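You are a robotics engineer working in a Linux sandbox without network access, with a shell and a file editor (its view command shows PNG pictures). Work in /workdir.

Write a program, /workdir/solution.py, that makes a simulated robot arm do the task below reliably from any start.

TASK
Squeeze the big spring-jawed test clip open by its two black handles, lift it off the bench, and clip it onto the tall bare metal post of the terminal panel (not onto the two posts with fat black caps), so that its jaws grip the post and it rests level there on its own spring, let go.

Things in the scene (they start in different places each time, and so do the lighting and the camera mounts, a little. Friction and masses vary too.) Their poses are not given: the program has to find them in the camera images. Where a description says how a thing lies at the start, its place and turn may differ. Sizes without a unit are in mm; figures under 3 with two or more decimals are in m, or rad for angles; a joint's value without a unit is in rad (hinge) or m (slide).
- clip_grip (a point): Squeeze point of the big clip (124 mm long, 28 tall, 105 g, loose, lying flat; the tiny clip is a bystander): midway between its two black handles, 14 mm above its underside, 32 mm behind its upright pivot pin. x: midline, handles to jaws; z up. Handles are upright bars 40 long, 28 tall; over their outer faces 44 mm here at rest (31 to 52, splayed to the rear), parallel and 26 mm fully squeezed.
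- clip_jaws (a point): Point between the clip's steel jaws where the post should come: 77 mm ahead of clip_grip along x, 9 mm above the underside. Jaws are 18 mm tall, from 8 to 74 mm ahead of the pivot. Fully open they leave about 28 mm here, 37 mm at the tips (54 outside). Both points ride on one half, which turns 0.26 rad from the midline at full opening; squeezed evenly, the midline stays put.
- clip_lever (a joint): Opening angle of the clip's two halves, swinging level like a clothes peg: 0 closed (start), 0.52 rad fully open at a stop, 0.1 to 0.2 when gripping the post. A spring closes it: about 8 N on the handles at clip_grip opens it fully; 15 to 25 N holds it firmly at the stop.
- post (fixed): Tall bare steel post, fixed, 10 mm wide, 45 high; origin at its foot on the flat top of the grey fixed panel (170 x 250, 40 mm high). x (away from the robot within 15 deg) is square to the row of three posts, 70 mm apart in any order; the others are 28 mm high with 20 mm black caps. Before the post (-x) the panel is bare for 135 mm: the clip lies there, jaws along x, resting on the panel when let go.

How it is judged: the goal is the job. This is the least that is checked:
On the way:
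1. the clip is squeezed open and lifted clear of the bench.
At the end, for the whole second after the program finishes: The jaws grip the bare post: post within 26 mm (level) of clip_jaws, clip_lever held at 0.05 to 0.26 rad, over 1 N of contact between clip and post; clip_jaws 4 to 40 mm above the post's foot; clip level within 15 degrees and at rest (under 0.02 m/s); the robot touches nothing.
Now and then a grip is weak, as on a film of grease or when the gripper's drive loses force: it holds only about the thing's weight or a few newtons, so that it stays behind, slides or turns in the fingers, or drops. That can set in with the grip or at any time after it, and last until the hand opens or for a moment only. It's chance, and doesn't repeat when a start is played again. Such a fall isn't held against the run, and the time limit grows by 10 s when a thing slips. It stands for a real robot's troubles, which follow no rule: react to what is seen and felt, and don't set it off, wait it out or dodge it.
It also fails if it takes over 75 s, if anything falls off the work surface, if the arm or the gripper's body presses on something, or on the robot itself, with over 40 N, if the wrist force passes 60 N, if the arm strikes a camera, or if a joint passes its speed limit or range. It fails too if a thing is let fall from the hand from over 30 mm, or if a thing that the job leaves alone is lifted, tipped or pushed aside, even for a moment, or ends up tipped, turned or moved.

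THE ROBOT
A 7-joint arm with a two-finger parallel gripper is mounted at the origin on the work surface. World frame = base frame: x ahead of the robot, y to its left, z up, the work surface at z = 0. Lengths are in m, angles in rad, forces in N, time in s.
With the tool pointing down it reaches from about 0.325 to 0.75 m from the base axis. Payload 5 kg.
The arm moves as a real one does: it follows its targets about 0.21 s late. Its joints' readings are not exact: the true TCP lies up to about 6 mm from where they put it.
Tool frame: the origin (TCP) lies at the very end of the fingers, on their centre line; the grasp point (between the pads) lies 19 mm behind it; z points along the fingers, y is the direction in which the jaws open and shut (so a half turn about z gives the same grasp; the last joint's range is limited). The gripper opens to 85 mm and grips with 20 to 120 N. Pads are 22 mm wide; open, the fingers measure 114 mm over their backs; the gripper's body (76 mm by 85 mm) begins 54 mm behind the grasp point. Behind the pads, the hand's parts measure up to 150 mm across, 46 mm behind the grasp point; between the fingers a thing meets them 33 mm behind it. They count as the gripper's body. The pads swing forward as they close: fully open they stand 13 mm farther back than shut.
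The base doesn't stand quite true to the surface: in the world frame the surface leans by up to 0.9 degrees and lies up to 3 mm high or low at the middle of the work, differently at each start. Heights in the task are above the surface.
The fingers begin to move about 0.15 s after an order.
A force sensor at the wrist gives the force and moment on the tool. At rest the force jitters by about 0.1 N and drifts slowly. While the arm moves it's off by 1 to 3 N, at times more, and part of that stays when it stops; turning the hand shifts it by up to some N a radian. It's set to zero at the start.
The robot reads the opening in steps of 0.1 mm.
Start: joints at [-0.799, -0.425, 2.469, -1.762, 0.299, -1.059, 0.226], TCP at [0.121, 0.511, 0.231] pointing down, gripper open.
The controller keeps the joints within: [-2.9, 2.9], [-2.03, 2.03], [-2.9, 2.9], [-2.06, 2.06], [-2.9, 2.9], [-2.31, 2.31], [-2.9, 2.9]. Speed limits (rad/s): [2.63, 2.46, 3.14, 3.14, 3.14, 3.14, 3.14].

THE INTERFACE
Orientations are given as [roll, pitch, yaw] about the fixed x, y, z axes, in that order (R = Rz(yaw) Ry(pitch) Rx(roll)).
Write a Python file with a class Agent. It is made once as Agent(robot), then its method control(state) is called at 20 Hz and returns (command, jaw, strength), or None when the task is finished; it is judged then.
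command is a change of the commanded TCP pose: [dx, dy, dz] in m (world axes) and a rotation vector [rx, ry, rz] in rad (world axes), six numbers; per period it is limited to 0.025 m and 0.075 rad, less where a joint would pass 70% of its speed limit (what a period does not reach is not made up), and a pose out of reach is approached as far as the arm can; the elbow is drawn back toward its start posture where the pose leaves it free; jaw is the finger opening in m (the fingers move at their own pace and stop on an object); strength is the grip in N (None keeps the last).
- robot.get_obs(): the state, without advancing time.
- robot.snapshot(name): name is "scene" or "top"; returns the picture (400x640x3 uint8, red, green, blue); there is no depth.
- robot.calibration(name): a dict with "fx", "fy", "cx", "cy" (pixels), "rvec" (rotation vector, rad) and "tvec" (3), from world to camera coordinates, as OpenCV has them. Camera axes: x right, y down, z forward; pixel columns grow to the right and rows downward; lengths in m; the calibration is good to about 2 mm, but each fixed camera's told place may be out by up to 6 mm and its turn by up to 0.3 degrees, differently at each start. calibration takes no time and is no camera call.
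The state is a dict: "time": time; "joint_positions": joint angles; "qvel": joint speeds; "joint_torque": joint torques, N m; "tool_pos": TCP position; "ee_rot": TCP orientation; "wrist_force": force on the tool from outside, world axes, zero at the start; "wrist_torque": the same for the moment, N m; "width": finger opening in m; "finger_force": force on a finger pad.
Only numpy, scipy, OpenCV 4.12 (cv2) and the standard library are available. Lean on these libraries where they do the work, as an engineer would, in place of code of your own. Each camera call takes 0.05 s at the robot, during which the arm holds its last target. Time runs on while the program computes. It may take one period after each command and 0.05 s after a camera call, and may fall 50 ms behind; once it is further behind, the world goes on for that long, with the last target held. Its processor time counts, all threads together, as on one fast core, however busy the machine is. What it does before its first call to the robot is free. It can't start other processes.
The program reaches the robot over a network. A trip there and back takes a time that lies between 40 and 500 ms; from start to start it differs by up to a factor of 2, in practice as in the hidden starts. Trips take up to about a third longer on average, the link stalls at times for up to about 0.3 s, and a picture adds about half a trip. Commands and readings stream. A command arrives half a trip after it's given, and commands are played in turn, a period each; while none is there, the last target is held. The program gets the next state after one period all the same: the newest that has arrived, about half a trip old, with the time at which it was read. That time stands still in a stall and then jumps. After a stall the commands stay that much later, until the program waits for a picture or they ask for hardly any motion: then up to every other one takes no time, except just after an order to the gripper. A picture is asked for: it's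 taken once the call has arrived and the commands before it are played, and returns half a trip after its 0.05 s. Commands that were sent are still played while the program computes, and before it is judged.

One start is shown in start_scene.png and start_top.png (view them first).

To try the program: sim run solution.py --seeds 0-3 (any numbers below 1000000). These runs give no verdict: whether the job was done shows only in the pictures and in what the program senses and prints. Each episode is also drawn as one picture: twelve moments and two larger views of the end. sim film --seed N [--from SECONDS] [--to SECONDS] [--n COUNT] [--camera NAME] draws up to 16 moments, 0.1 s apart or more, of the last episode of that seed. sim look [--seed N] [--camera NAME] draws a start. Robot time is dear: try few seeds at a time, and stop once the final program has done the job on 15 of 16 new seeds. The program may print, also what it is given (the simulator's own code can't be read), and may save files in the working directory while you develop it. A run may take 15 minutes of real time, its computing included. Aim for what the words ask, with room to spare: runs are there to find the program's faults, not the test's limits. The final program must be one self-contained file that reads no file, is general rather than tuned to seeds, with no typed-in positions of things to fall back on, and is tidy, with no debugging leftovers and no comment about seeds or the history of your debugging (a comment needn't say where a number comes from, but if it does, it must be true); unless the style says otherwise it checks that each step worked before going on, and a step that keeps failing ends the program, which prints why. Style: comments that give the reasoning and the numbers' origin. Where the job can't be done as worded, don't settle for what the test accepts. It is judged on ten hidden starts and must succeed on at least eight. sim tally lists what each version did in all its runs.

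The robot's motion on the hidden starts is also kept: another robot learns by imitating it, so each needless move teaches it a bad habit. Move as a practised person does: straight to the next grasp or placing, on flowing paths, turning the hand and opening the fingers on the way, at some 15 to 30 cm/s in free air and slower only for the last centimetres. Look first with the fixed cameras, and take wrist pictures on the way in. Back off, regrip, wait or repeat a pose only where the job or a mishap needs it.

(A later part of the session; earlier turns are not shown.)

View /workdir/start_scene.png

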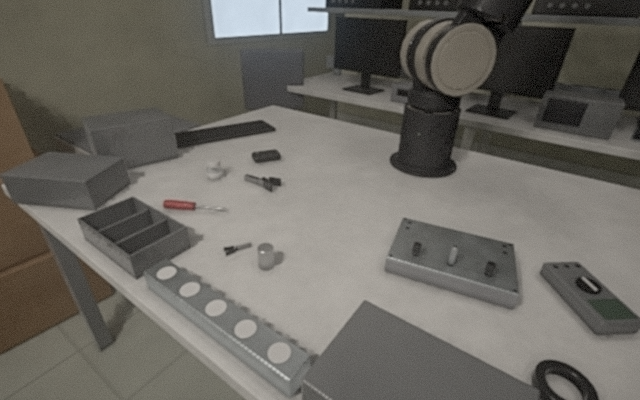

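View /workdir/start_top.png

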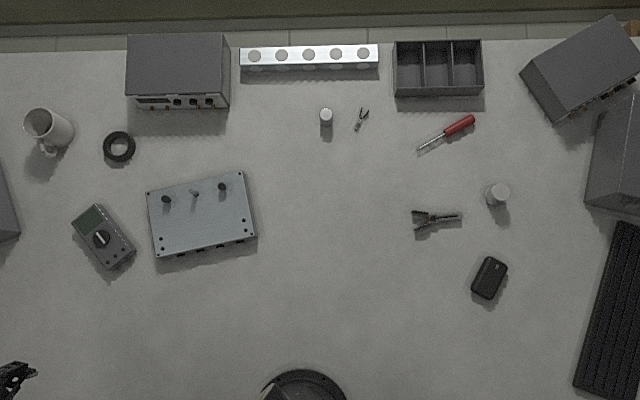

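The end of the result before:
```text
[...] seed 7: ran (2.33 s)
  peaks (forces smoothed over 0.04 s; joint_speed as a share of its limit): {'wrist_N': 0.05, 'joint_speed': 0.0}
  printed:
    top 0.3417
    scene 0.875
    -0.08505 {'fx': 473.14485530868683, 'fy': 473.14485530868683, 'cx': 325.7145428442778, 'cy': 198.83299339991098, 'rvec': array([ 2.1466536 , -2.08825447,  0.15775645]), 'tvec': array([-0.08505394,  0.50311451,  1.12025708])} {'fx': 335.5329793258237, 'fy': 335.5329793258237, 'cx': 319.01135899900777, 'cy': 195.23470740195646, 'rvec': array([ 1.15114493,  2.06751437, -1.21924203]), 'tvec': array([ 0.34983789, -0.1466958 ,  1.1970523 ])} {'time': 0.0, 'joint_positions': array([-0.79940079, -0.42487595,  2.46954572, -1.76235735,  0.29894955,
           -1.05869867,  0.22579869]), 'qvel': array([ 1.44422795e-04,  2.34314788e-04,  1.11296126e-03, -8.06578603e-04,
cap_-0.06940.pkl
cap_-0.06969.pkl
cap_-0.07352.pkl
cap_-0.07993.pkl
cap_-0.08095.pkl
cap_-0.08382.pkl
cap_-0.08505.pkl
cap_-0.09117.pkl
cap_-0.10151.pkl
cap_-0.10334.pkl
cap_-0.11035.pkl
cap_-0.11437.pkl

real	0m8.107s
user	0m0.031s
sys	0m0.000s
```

```bash
cd /workdir; mkdir -p dev; cat > dev/common.py <<'E'
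import numpy as np, cv2, pickle, glob
def load(s): return pickle.load(open(f'/workdir/data/s{s}.pkl','rb'))
def proj(c,P):
    R=cv2.Rodrigues(np.array(c['rvec']))[0]; q=np.asarray(P)@R.T+c['tvec']
    return np.stack([c['fx']*q[...,0]/q[...,2]+c['cx'],c['fy']*q[...,1]/q[...,2]+c['cy']],-1)
def back(c,uv,z):
    R=cv2.Rodrigues(np.array(c['rvec']))[0]; C=-R.T@c['tvec']
    d=R.T@np.array([(uv[0]-c['cx'])/c['fx'],(uv[1]-c['cy'])/c['fy'],1])
    return C+d*(z-C[2])/d[2]
E
python3 - <<'E'
import sys; sys.path.insert(0,'dev')
from common import *
import os
L=[cv2.imread(f'pics/look_{i}.png')[...,::-1].astype(float) for i in range(7,19)]
for f in glob.glob('data/cap*'):
    d=pickle.load(open(f,'rb')); e=[np.abs(cv2.blur(l-d['top'],(3,3))).mean() for l in L]; s=int(np.argmin(e)); print(s,min(e)); os.rename(f,f'data/s{s}.pkl')
d=load(0)
for n in ('top','scene'):
    c=d[n+'_cal'];R=cv2.Rodrigues(c['rvec'])[0]; print(-R.T@c['tvec'],R[2])
pts=[(407,222),(370,229),(394,171),(442,164),(372,162),(358,192),(349,166),(440,190),(374,177),(356,210),(408,167),(367,235)]
rows=[]
for s,p in enumerate(pts):
    d=load(s); P=back(d['top_cal'],p,0.014); print(s,P)
    o=[]
    for n in ('top','scene'):
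        u,v=proj(d[n+'_cal'],P).astype(int)
        o.append(cv2.resize(d[n][v-32:v+32,u-32:u+32,::-1],None,fx=5,fy=5,interpolation=cv2.INTER_CUBIC))
    rows.append(np.hstack(o))
im=np.vstack([np.hstack(rows[i:i+3]) for i in range(0,12,3)])
cv2.imwrite('/tmp/z.png',cv2.convertScaleAbs(im,alpha=1.4))
E
```

View /tmp/z.png

```text
5 1.026429542824074
11 0.9425008680555553
1 0.9294626736111111
0 0.9466555266203703
10 0.949540798611111
8 1.062490017361111
4 0.9663088831018519
9 0.9672669270833333
6 1.0098075810185185
7 0.9517955729166667
3 0.9622960069444444
2 1.003691261574074
[ 0.33230481 -0.10129428  1.18618568] [ 0.15431106  0.00527431 -0.98800824]
[1.13443769 0.32458319 0.50014316] [-0.72634733 -0.45984143 -0.51084774]
0 [ 0.45541623 -0.29665893  0.014     ]
1 [ 0.43226391 -0.19021864  0.014     ]
2 [ 0.59414071 -0.26970085  0.014     ]
3 [ 0.59040347 -0.36480031  0.014     ]
4 [ 0.61388238 -0.19399016  0.014     ]
5 [ 0.52013333 -0.17386176  0.014     ]
6 [ 0.60307415 -0.1551833   0.014     ]
7 [ 0.54030167 -0.35708317  0.014     ]
8 [ 0.57160241 -0.22438697  0.014     ]
9 [ 0.49193209 -0.16394128  0.014     ]
10 [ 0.57864114 -0.30850409  0.014     ]
11 [ 0.41559209 -0.17647314  0.014     ]
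```

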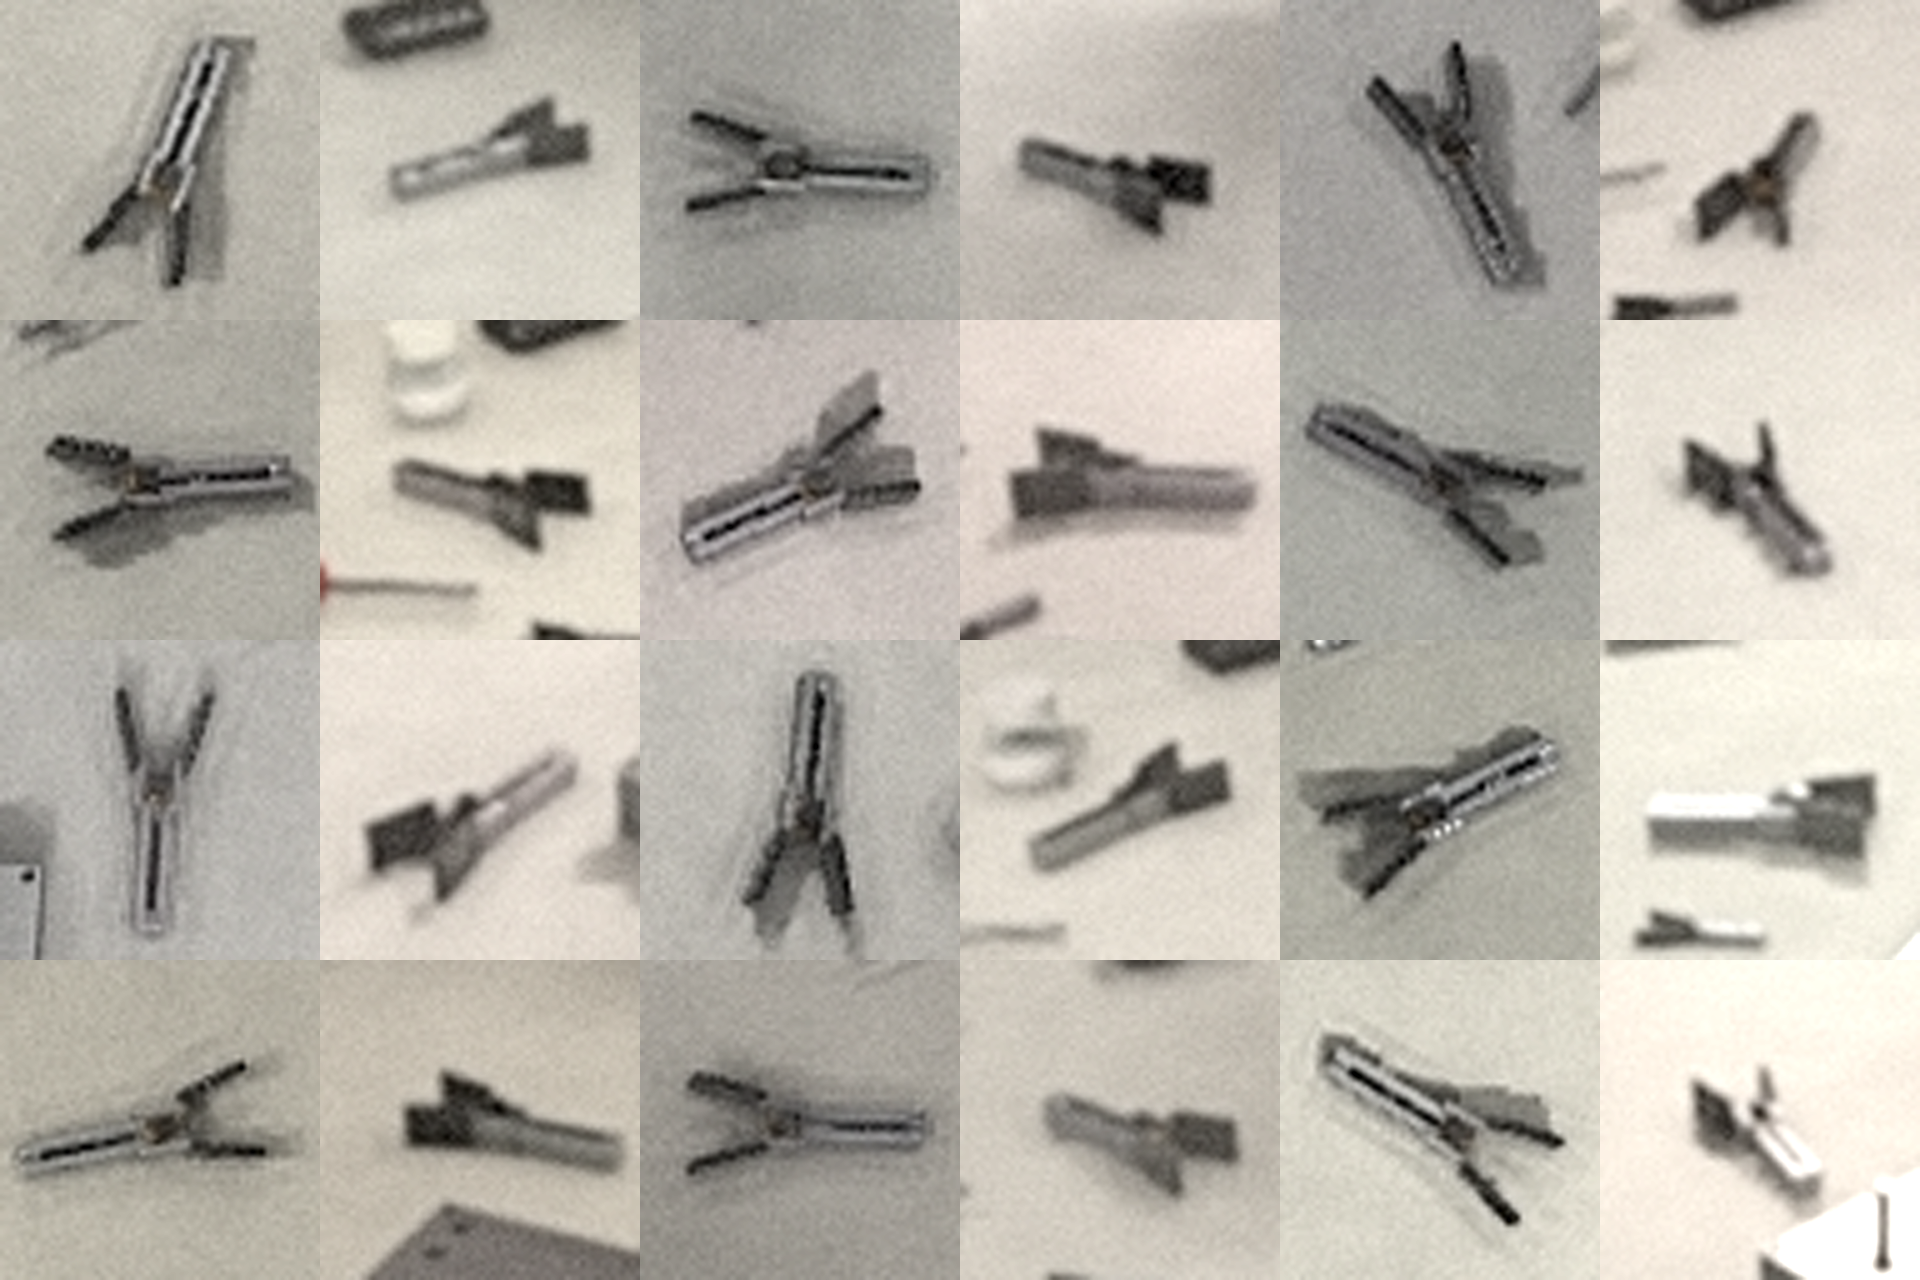

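```bash
cd /workdir; cat >> dev/common.py <<'E'
def rz(a): return np.array([[np.cos(a),-np.sin(a),0],[np.sin(a),np.cos(a),0],[0,0,1]])
def ortho(img,c,o,yaw,xs,ys):
    X,Y=np.meshgrid(xs,ys); P=np.stack([X,Y,0*X],-1)@rz(yaw).T+o
    uv=proj(c,P).astype(np.float32); return cv2.remap(img,uv[...,0],uv[...,1],cv2.INTER_CUBIC)
E
cat > dev/m1.py <<'E'
from common import *
from scipy.optimize import minimize
from scipy.ndimage import map_coordinates as mc
dots=np.array([(x,s*y,0) for s in (1,-1) for x,y in [(.077,.117),(-.077,.117),(-.064,.105),(-.04,.105)]])
pts=[(279,141),(196,216),(230,168),(245,150),(264,186),(210,190),(274,205),(273,186),(264,162),(283,142),(255,168),(271,202)]
acc=[];accs=[];out={}
for s,p in enumerate(pts):
    d=load(s); c=d['top_cal']; g=np.log(d['top'].astype(np.float32).mean(2)+5)
    b=cv2.GaussianBlur(g,(0,0),2.5)-cv2.GaussianBlur(g,(0,0),1.)
    o=back(c,p,.04)
    def f(v):
        uv=proj(c,dots@rz(v[2]).T+[v[0],v[1],.04]); return -np.sqrt(np.maximum(mc(b,uv.T[::-1],order=1),0)).sum()
    best=min(([o[0]+i,o[1]+j,a] for i in np.arange(-.012,.013,.003) for j in np.arange(-.012,.013,.003) for a in np.arange(-.3,.3,.025)),key=f)
    v=minimize(f,best,method='Nelder-Mead',options=dict(initial_simplex=np.array(best)+np.vstack([np.zeros(3),np.diag([.002,.002,.02])]))).x
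    print(s,v,f(v)); out[s]=v
    xs=np.arange(-.11,.11,.0005);ys=np.arange(-.15,.15,.0005)
    acc.append(ortho(d['top'],c,[v[0],v[1],.04],v[2],xs,ys)); accs.append(ortho(d['scene'],d['scene_cal'],[v[0],v[1],.04],v[2],xs,ys))
m=np.mean(acc,0).astype(np.uint8)
cv2.imwrite('/tmp/z.png',np.vstack([np.hstack([m]+acc[:3]),np.hstack(accs[3:4]+accs[:3])])[...,::-1])
g=m.mean(2).astype(np.float32); b=cv2.GaussianBlur(g,(0,0),10)-cv2.GaussianBlur(g,(0,0),4)
for y,x in zip(*np.where((b==cv2.dilate(b,np.ones((21,21))))&(b>8))): print(round(xs[x],4),round(ys[y],4),b[y,x])
E
cd dev; python3 m1.py
```

View /tmp/z.png

```text
0 [ 0.6595034   0.0228723  -0.24904978] -6.570696
1 [0.47203999 0.24906249 0.22291642] -5.7552476
2 [ 0.59286565  0.15525738 -0.21045909] -6.504364
3 [0.61450865 0.14046354 0.04132729] -6.1773243
4 [ 0.54064695  0.08049074 -0.21649066] -6.288188
5 [ 0.52878369  0.19803414 -0.10957922] -6.364362
6 [ 0.49166321  0.03337532 -0.05965495] -5.4341655
7 [ 0.53705272  0.0638897  -0.13455041] -6.7730618
8 [0.59940181 0.0574716  0.1422033 ] -6.628848
9 [0.67240379 0.02338165 0.13870558] -6.0078983
10 [ 0.56104267  0.08539    -0.17645867] -5.2008963
11 [ 0.50293078  0.06554365 -0.23540662] -5.6481333
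-0.083 -0.126 10.250313
-0.0615 -0.1255 13.064667
-0.0415 -0.1255 13.243454
0.0185 -0.1255 14.90377
0.039 -0.1255 16.06427
-0.02 -0.125 13.491402
0.0 -0.125 13.3318405
0.053 -0.125 14.6247635
0.0645 -0.125 15.236214
-0.0875 -0.1175 8.650215
-0.0765 -0.116 37.787678
0.0775 -0.1155 39.819588
-0.0865 -0.105 10.453529
-0.065 -0.1035 59.301796
-0.04 -0.1035 59.36277
0.085 -0.103 10.40313
0.0855 -0.092 11.567703
-0.089 -0.0875 39.190544
-0.089 -0.0775 36.8404
0.05 -0.074 19.843563
0.085 -0.0705 9.730972
0.061 -0.065 16.94352
0.085 -0.0595 9.929596
-0.087 -0.056 11.839394
-0.089 -0.038 37.221848
0.085 -0.038 11.90374
-0.0885 -0.0275 36.265774
0.0855 -0.0255 11.953049
0.0855 -0.0125 11.056381
-0.0875 -0.0065 12.984352
0.0475 -0.0025 19.929062
0.0855 0.0045 10.932358
0.061 0.007 15.513786
-0.089 0.011 37.417847
-0.089 0.021 36.701103
0.0855 0.024 11.460045
0.0855 0.0375 10.876091
-0.0875 0.043 12.230606
0.0855 0.054 9.838005
-0.089 0.0605 36.598152
0.048 0.0675 21.609756
0.0855 0.07 9.752647
-0.0885 0.071 37.368584
0.059 0.08 18.944237
0.085 0.091 9.640495
-0.087 0.0975 14.308891
0.0855 0.1025 9.783859
-0.065 0.104 63.256042
-0.04 0.104 62.74221
-0.087 0.11 13.785088
-0.0765 0.1165 41.93315
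0.0775 0.1165 40.032837
-0.063 0.125 10.598717
-0.05 0.125 9.783447
-0.0145 0.125 9.244064
-0.005 0.125 8.811607
0.037 0.125 8.122444
0.0505 0.125 8.538269
-0.035 0.1255 9.056061
0.018 0.1255 8.595009
```

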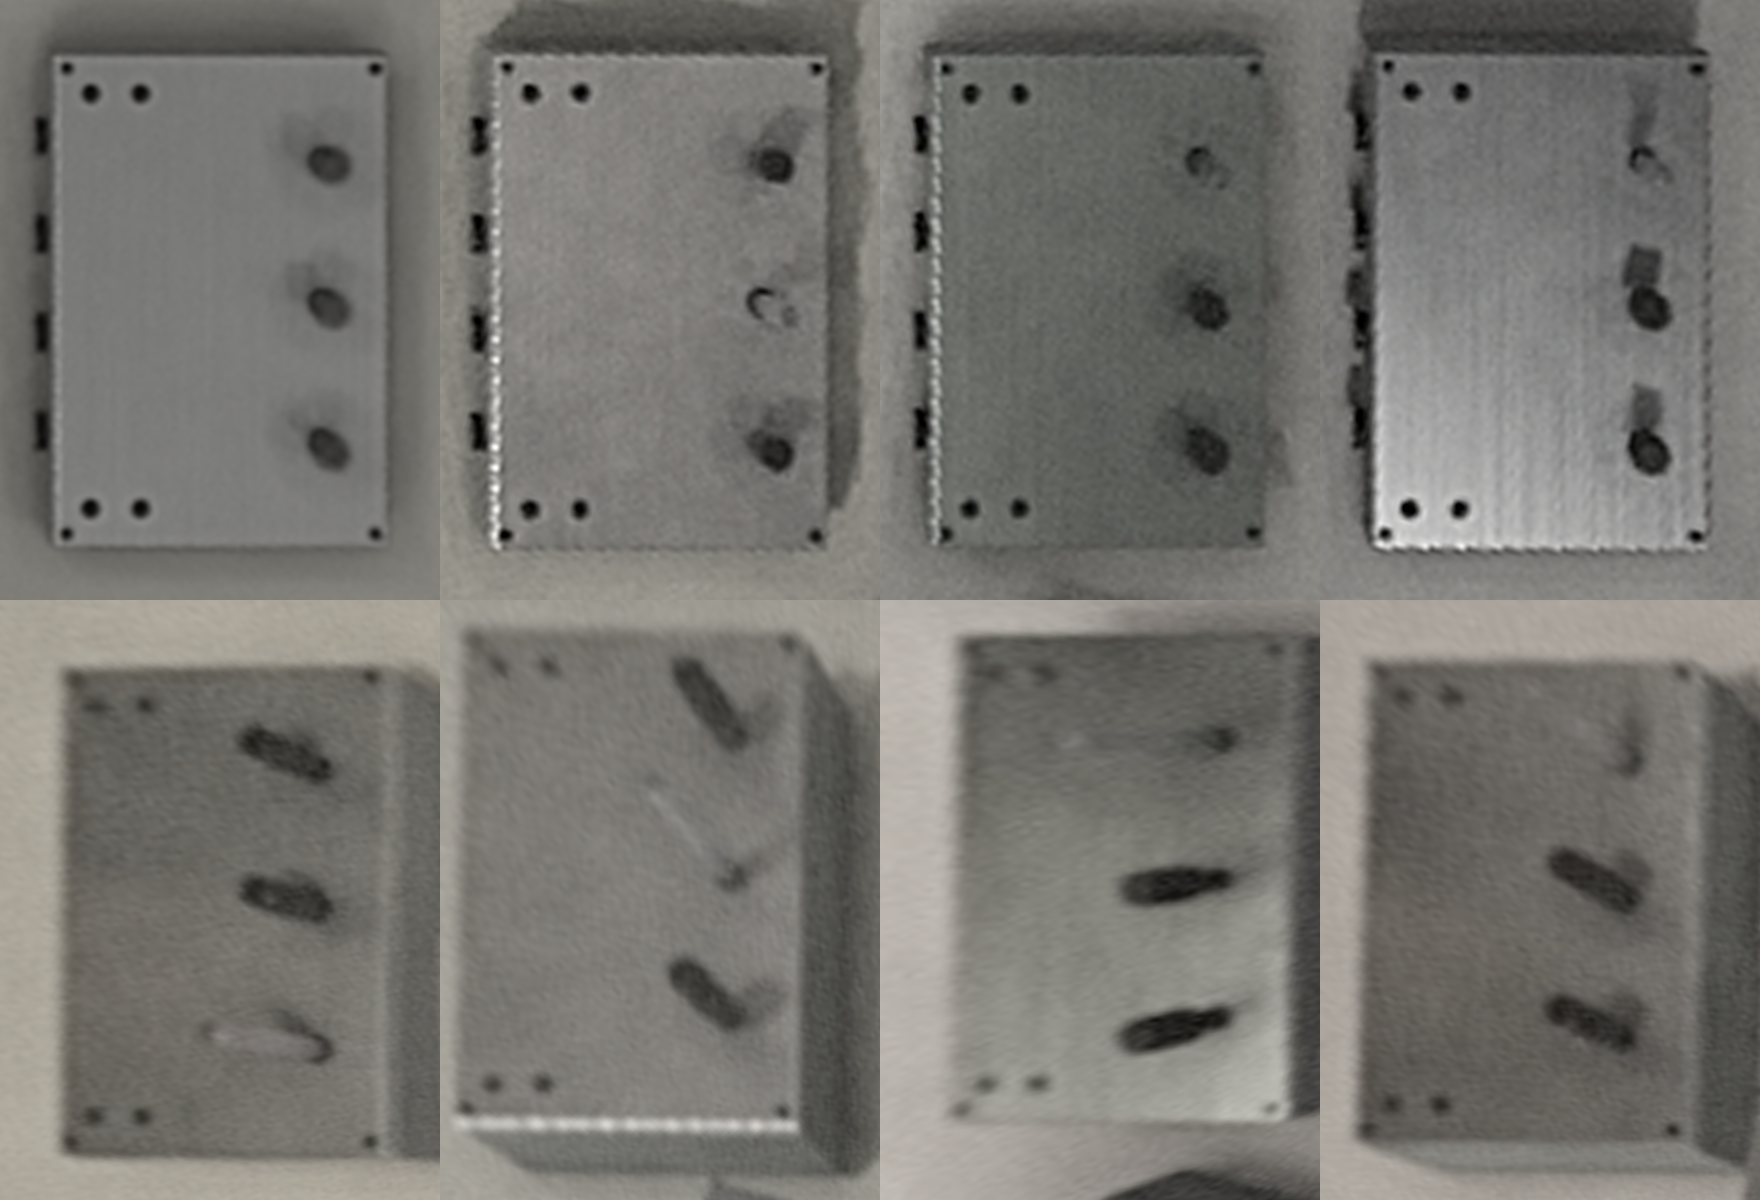

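```bash
cd /workdir; cat > dev/m2.py <<'E'
from common import *
from scipy.optimize import minimize
from scipy.ndimage import map_coordinates as mc
L=[np.linspace([-.016,.0145,.024],[-.046,.0225,.024],10),np.linspace([-.016,-.0145,.024],[-.046,-.0225,.024],10),np.linspace([.012,0,.016],[.06,0,.016],14)]
L=np.vstack(L)
pts=[(407,222),(370,229),(394,171),(442,164),(372,162),(358,192),(349,166),(440,190),(374,177),(356,210),(408,167),(367,235)]
acc=[];acc2=[]
for s,p in enumerate(pts):
    d=load(s); c=d['top_cal']; g=np.log(d['top'].astype(np.float32).mean(2)+5)
    b=cv2.GaussianBlur(g,(0,0),2.5)-cv2.GaussianBlur(g,(0,0),.7)
    o=back(c,p,.02)
    def f(v):
        uv=proj(c,L@rz(v[2]).T+[v[0],v[1],0]); return -mc(b,uv.T[::-1],order=1).mean()
    best=min(([o[0]+i,o[1]+j,a] for i in np.arange(-.021,.022,.003) for j in np.arange(-.021,.022,.003) for a in np.arange(-3.14,3.14,.08)),key=f)
    v=minimize(f,best,method='Nelder-Mead',options=dict(initial_simplex=np.array(best)+np.vstack([np.zeros(3),np.diag([.002,.002,.02])]))).x
    print(s,v,f(v))
    xs=np.arange(-.07,.09,.00025);ys=np.arange(-.04,.04,.00025)
    acc.append(ortho(d['top'],c,[v[0],v[1],.024],v[2],xs,ys));acc2.append(ortho(d['top'],c,[v[0],v[1],.016],v[2],xs,ys))
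m=np.hstack([np.mean(acc,0),np.mean(acc2,0)]).astype(np.uint8)
m=cv2.convertScaleAbs(cv2.resize(m,None,fx=1.5,fy=1.5),alpha=1.8)
for x in range(0,1920,60): m[::4,x]=(255,0,0)
for y in range(0,480,60): m[y,::4]=(255,0,0)
cv2.imwrite('/tmp/z.png',np.vstack([m,np.hstack(acc[:3]),np.hstack(acc[3:6])])[...,::-1])
E
cd dev; python3 m2.py
```

View /tmp/z.png

```text
0 [ 0.44660913 -0.29476104 -0.39729673] -0.5564252
1 [ 0.43205072 -0.18126576 -1.64662026] -0.5368275
2 [ 0.60156936 -0.27231835 -2.70518337] -0.45764947
3 [ 0.59201221 -0.35687158 -1.46805944] -0.46780896
4 [ 0.61320546 -0.20053487  2.02066859] -0.49277928
5 [ 0.51967154 -0.17080952  1.07965158] -0.4961392
6 [ 0.61272782 -0.15318627  3.08634974] -0.40786767
7 [ 0.53367824 -0.35711721 -0.10396799] -0.53644985
8 [ 0.56837146 -0.21791222 -1.08005518] -0.47113496
9 [ 0.48989583 -0.1638595   1.75617572] -0.60210645
10 [ 0.576656   -0.29987479 -1.56834377] -0.36913902
11 [ 0.4095723  -0.17965281  1.01591936] -0.70115924
```

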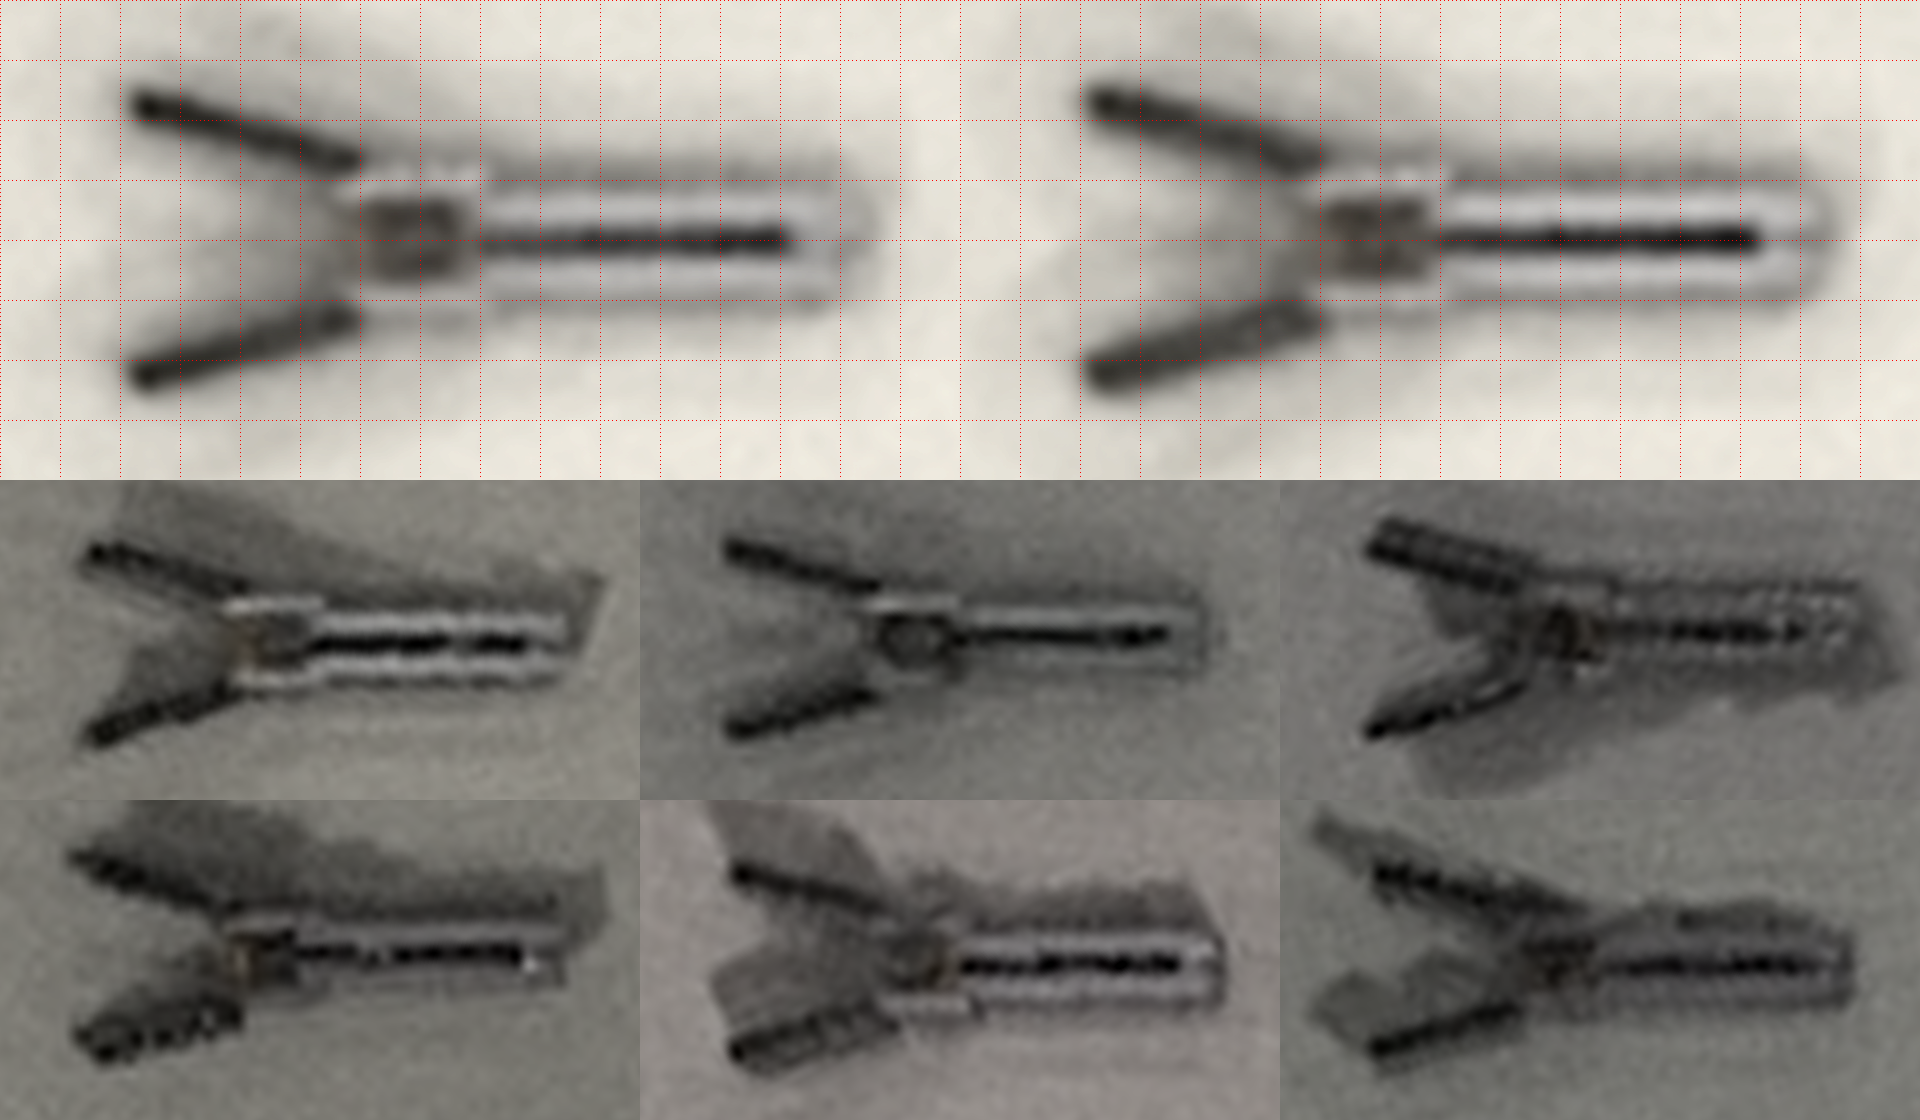

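```bash
cd /workdir; cat > dev/v0.py <<'E'
import numpy as np, cv2, pickle
from scipy.optimize import minimize
from scipy.ndimage import map_coordinates as mc
from scipy.interpolate import BSpline
from scipy.spatial.transform import Rotation as Rot
cv2.setNumThreads(1)
DT=.05
def rz(a): return np.array([[np.cos(a),-np.sin(a),0],[np.sin(a),np.cos(a),0],[0,0,1]])
def wrap(a): return (a+np.pi)%(2*np.pi)-np.pi
def proj(c,P):
    R=cv2.Rodrigues(np.array(c['rvec']))[0]; q=np.asarray(P)@R.T+c['tvec']
    return np.stack([c['fx']*q[...,0]/q[...,2]+c['cx'],c['fy']*q[...,1]/q[...,2]+c['cy']],-1)
DOTS=np.array([(x,s*y,0) for s in (1,-1) for x,y in [(.077,.1165),(-.077,.1165),(-.065,.104),(-.04,.104)]])
LINES=[np.linspace([-.013,.014,.024],[-.045,.0225,.024],8),np.linspace([-.013,-.014,.024],[-.045,-.0225,.024],8),np.linspace([.012,0,.016],[.06,0,.016],10)]
def search(b,c,groups,z,yaws,step=.0025):
    xs=np.arange(.15,.9,step);ys=np.arange(-.6,.6,step)
    X,Y=np.meshgrid(xs,ys,indexing='ij');uv=proj(c,np.stack([X,Y,0*X+z],-1)).astype(np.float32)
    o=cv2.remap(b,uv[...,0],uv[...,1],cv2.INTER_LINEAR); m=60;best=(-1,)
    for a in yaws:
        S=0
        for g in groups:
            k=np.rint((g@rz(a).T)[:,:2]/step).astype(int)+m
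            S=S+np.sqrt(np.maximum(sum(o[i:i+len(xs)-2*m,j:j+len(ys)-2*m] for i,j in k)/len(k),0))
        i,j=np.unravel_index(S.argmax(),S.shape)
        if S[i,j]>best[0]: best=(S[i,j],xs[i+m],ys[j+m],a)
    return best
def polish(b,c,P,z,v):
    f=lambda v:-mc(b,proj(c,P@rz(v[2]).T+[v[0],v[1],z]).T[::-1],order=1).mean()
    return minimize(f,v,method='Nelder-Mead',options=dict(initial_simplex=np.array(v)+np.vstack([np.zeros(3),np.diag([.002,.002,.02])]))).x
def see(img,c):
    g=np.log(img.astype(np.float32).mean(2)+5)
    b=cv2.GaussianBlur(g,(0,0),2.5)-cv2.GaussianBlur(g,(0,0),.9)
    r=search(b,c,LINES,.022,np.arange(-np.pi,np.pi,.08)); clip=polish(b,c,np.vstack(LINES),0,r[1:])
    r2=search(b,c,DOTS[:,None],.04,np.arange(-.3,.3,.02)); pan=polish(b,c,DOTS,.04,r2[1:])
    P=np.array([[.05,y,.022] for y in(-.07,0,.07)])@rz(pan[2]).T+[pan[0],pan[1],.04]
    dark=mc(cv2.GaussianBlur(g,(0,0),6)-cv2.GaussianBlur(g,(0,0),1.5),proj(c,P).T[::-1],order=1)
    print(r,r2,dark)
    return clip,pan,P[dark.argmin()]-[0,0,.022]
class Agent:
    def __init__(s,r):
        s.r=r;s.g=s.run();s.log=[];s.pics=[];s.jaw=.085;s.tag=''
    def control(s,st):
        s.st=st
        c=next(s.g,None)
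        s.log.append((st,None if c is None else s.pose.copy(),s.jaw,s.tag))
        if c is None:
            cal={n:s.r.calibration(n) for n in('top','scene')}
            pickle.dump(dict(log=s.log,pics=s.pics,cal=cal,info=s.info),open('/workdir/data/v0_%.5f.pkl'%cal['top']['tvec'][0],'wb'))
        return c
    def snap(s,n):
        im=s.r.snapshot(n); s.pics.append((n,s.tag,im,s.r.get_obs(),s.pose.copy())); return im
    def step(s,p):
        d=p-s.pose;s.pose=np.array(p,float)
        return np.r_[d[:3],0,0,d[3]],s.jaw,25.
    def hold(s,t):
        for _ in range(int(t/DT)): yield s.step(s.pose)
    def move(s,pts,v=.28):
        P=np.vstack([s.pose]+pts);k=min(3,len(P)-1)
        sp=BSpline(np.r_[[0]*k,np.linspace(0,1,len(P)-k+1),[1]*k],P,k)(np.linspace(0,1,300))
        d=np.diff(sp,axis=0);L=np.r_[0,np.cumsum(np.maximum(np.linalg.norm(d[:,:3],axis=1)/v,abs(d[:,3])/1.1))]
        n=int(L[-1]/DT)+10;w=np.sin(np.pi/2*np.minimum(1,np.minimum(np.arange(1,n+1),np.arange(n,0,-1))/10))**2
        for u in np.cumsum(w)/w.sum()*L[-1]:
            yield s.step(np.array([np.interp(u,L,sp[:,i]) for i in range(4)]))
    def run(s):
        s.pose=np.r_[s.st['tool_pos'],s.st['ee_rot'][2]]
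        im=s.snap('top');s.snap('scene')
        clip,pan,post=see(im,s.r.calibration('top'));s.info=(clip,pan,post);print(s.info,s.r.get_obs()['time'])
        g=np.r_[clip[:2],0]+rz(clip[2])@[-.032,0,.009]
        az=np.arctan2(g[1],g[0]);yaw=az+wrap(clip[2]-az);yp=pan[2]
        s.tag='reach';s.jaw=.078
        mid=np.r_[.45,.25,.2,(s.pose[3]+yaw)/2]
        yield from s.move([mid,np.r_[g[:2],.16,yaw],np.r_[g[:2],.10,yaw],np.r_[g[:2],.05,yaw]])
        yield from s.hold(.3);s.snap('scene');s.snap('top')
        yield from s.move([np.r_[g,yaw]],.08)
        s.tag='close';yield from s.hold(.4)
        s.jaw=0;yield from s.hold(1.6)
        s.snap('scene');s.snap('top')
        s.tag='carry'
        pre=post+rz(yp)@[-.13,0,.03]
        yield from s.move([np.r_[g[:2],.10,yaw],np.r_[g[:2],.13,yaw],np.r_[pre[:2],.13,yp],np.r_[pre,yp]])
        s.tag='pre';yield from s.hold(.5);s.snap('scene');s.snap('top')
        s.tag='in';e=post+rz(yp)@[-.077,0,.025]
        yield from s.move([np.r_[e,yp]],.05)
        yield from s.hold(.5);s.snap('scene');s.snap('top')
        s.tag='down';f0=s.st['wrist_force'][2]
        while s.st['wrist_force'][2]-f0<3 and s.pose[2]>.035: yield s.step(s.pose-[0,0,.0004,0])
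        s.tag='touch';yield from s.hold(1);s.snap('scene')
        s.tag='open';s.jaw=.07;yield from s.hold(1.2)
        s.tag='up';yield from s.move([s.pose+[0,0,.07,0],s.pose+[-.05,0,.1,0]])
        yield from s.hold(.4);s.snap('scene');s.snap('top')
E
cd dev; python3 - <<'E'
from v0 import *
import time
from common import load
for s in range(12):
    d=load(s);t=time.process_time();print(see(d['top'],d['top_cal']),time.process_time()-t)
E
```

```text
(np.float32(1.7085481), np.float64(0.4425000000000002), np.float64(-0.29250000000000653), np.float64(-0.4215926535897907)) (np.float32(6.5484443), np.float64(0.6600000000000005), np.float64(0.022499999999986753), np.float64(-0.23999999999999994)) [0.73104906 0.01809301 0.7074074 ]
(array([ 0.44657812, -0.29461312, -0.39782716]), array([ 0.65975971,  0.02287262, -0.24800174]), array([0.70822995, 0.01059926, 0.04      ])) 0.15651392399999997
(np.float32(1.7979231), np.float64(0.4325000000000002), np.float64(-0.18000000000000893), np.float64(-1.6215926535897918)) (np.float32(5.9097495), np.float64(0.47250000000000025), np.float64(0.2499999999999819), np.float64(0.22000000000000047)) [0.17041479 0.5941822  0.5143537 ]
(array([ 0.4321525 , -0.18025379, -1.64540136]), array([0.47212001, 0.24906549, 0.2216218 ]), array([0.53628396, 0.19176813, 0.04      ])) 0.12197847700000009
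(np.float32(1.6866647), np.float64(0.6025000000000004), np.float64(-0.270000000000007), np.float64(-2.7415926535897928)) (np.float32(6.6714916), np.float64(0.5925000000000004), np.float64(0.15499999999998393), np.float64(-0.1999999999999999)) [0.1437863  0.77182823 0.78276   ]
(array([ 0.60271989, -0.27150435, -2.70673882]), array([ 0.59285452,  0.1548004 , -0.20429144]), array([0.62761363, 0.07611238, 0.04      ])) 0.12150591600000005
(np.float32(1.7397163), np.float64(0.5925000000000004), np.float64(-0.35750000000000515), np.float64(-1.4615926535897916)) (np.float32(6.6244345), np.float64(0.6150000000000004), np.float64(0.13999999999998425), np.float64(0.04000000000000031)) [0.78037864 0.8575466  0.6317365 ]
(array([ 0.59206481, -0.35680165, -1.46082808]), array([0.61452962, 0.1405295 , 0.04134863]), array([0.6615933 , 0.21253651, 0.04      ])) 0.12744608899999998
(np.float32(1.717428), np.float64(0.6125000000000004), np.float64(-0.2000000000000085), np.float64(2.0584073464102115)) (np.float32(6.8319416), np.float64(0.5400000000000004), np.float64(0.07999999999998553), np.float64(-0.21999999999999992)) [0.7396588  0.17797343 0.75726277]
(array([ 0.61326642, -0.20121074,  2.01916162]), array([ 0.54077746,  0.08050327, -0.21660688]), array([0.58960908, 0.06975742, 0.04      ])) 0.120269776
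(np.float32(1.8502703), np.float64(0.5200000000000004), np.float64(-0.17000000000000914), np.float64(1.0984073464102106)) (np.float32(6.3710546), np.float64(0.5300000000000004), np.float64(0.19749999999998302), np.float64(-0.11999999999999983)) [0.7043774  0.6453681  0.14006735]
(array([ 0.51980171, -0.17081639,  1.07573994]), array([ 0.52901835,  0.19839452, -0.11051437]), array([0.58643359, 0.26245301, 0.04      ])) 0.12368870799999998
(np.float32(1.6819787), np.float64(0.6125000000000004), np.float64(-0.15250000000000952), np.float64(3.0984073464102124)) (np.float32(5.2222567), np.float64(0.49250000000000027), np.float64(0.03249999999998654), np.float64(-0.059999999999999776)) [0.49828234 0.5158598  0.1135406 ]
(array([ 0.61345892, -0.15313288,  3.08952058]), array([ 0.4916723 ,  0.03309489, -0.05992601]), array([0.54577486, 0.09997473, 0.04      ])) 0.1311516909999999
(np.float32(1.8119726), np.float64(0.5325000000000003), np.float64(-0.35750000000000515), np.float64(-0.10159265358979042)) (np.float32(7.107613), np.float64(0.5375000000000003), np.float64(0.06499999999998585), np.float64(-0.13999999999999985)) [0.8155089  0.41767633 0.88596845]
(array([ 0.53197304, -0.35694477, -0.10626457]), array([ 0.53752362,  0.06398012, -0.13025147]), array([0.58710009, 0.05748594, 0.04      ])) 0.14997561800000025
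(np.float32(1.5952827), np.float64(0.5650000000000004), np.float64(-0.21250000000000824), np.float64(-1.0615926535897913)) (np.float32(7.1113176), np.float64(0.6000000000000004), np.float64(0.05749999999998601), np.float64(0.1400000000000004)) [0.9312196  0.12642258 0.78878623]
(array([ 0.56674321, -0.21512764, -1.0764937 ]), array([0.59966347, 0.05769065, 0.14071648]), array([0.64916926, 0.06470328, 0.04      ])) 0.12059581699999988
(np.float32(1.8631784), np.float64(0.4900000000000003), np.float64(-0.16500000000000925), np.float64(1.7384073464102112)) (np.float32(6.52379), np.float64(0.6725000000000004), np.float64(0.022499999999986753), np.float64(0.1400000000000004)) [0.6630061  0.6511816  0.00840151]
(array([ 0.49014026, -0.16486905,  1.75536472]), array([0.67265061, 0.02298162, 0.1407699 ]), array([0.71233464, 0.09930447, 0.04      ])) 0.1327758710000002
(np.float32(1.483694), np.float64(0.5775000000000003), np.float64(-0.2975000000000064), np.float64(-1.5415926535897917)) (np.float32(5.3672276), np.float64(0.5625000000000003), np.float64(0.08499999999998542), np.float64(-0.17999999999999988)) [0.16522558 0.5314914  0.5106745 ]
(array([ 0.57655303, -0.29785693, -1.56664561]), array([ 0.56121511,  0.084447  , -0.17884945]), array([0.59796473, 0.00666869, 0.04      ])) 0.1311736510000001
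(np.float32(2.080536), np.float64(0.41000000000000025), np.float64(-0.18000000000000893), np.float64(1.0184073464102106)) (np.float32(5.8905916), np.float64(0.5025000000000003), np.float64(0.06499999999998585), np.float64(-0.23999999999999994)) [0.12051994 0.6773909  0.6739418 ]
(array([ 0.40890522, -0.18068829,  1.01649714]), array([ 0.50299912,  0.06514987, -0.23680506]), array([ 0.53518188, -0.01462651,  0.04      ])) 0.13311674100000026
```

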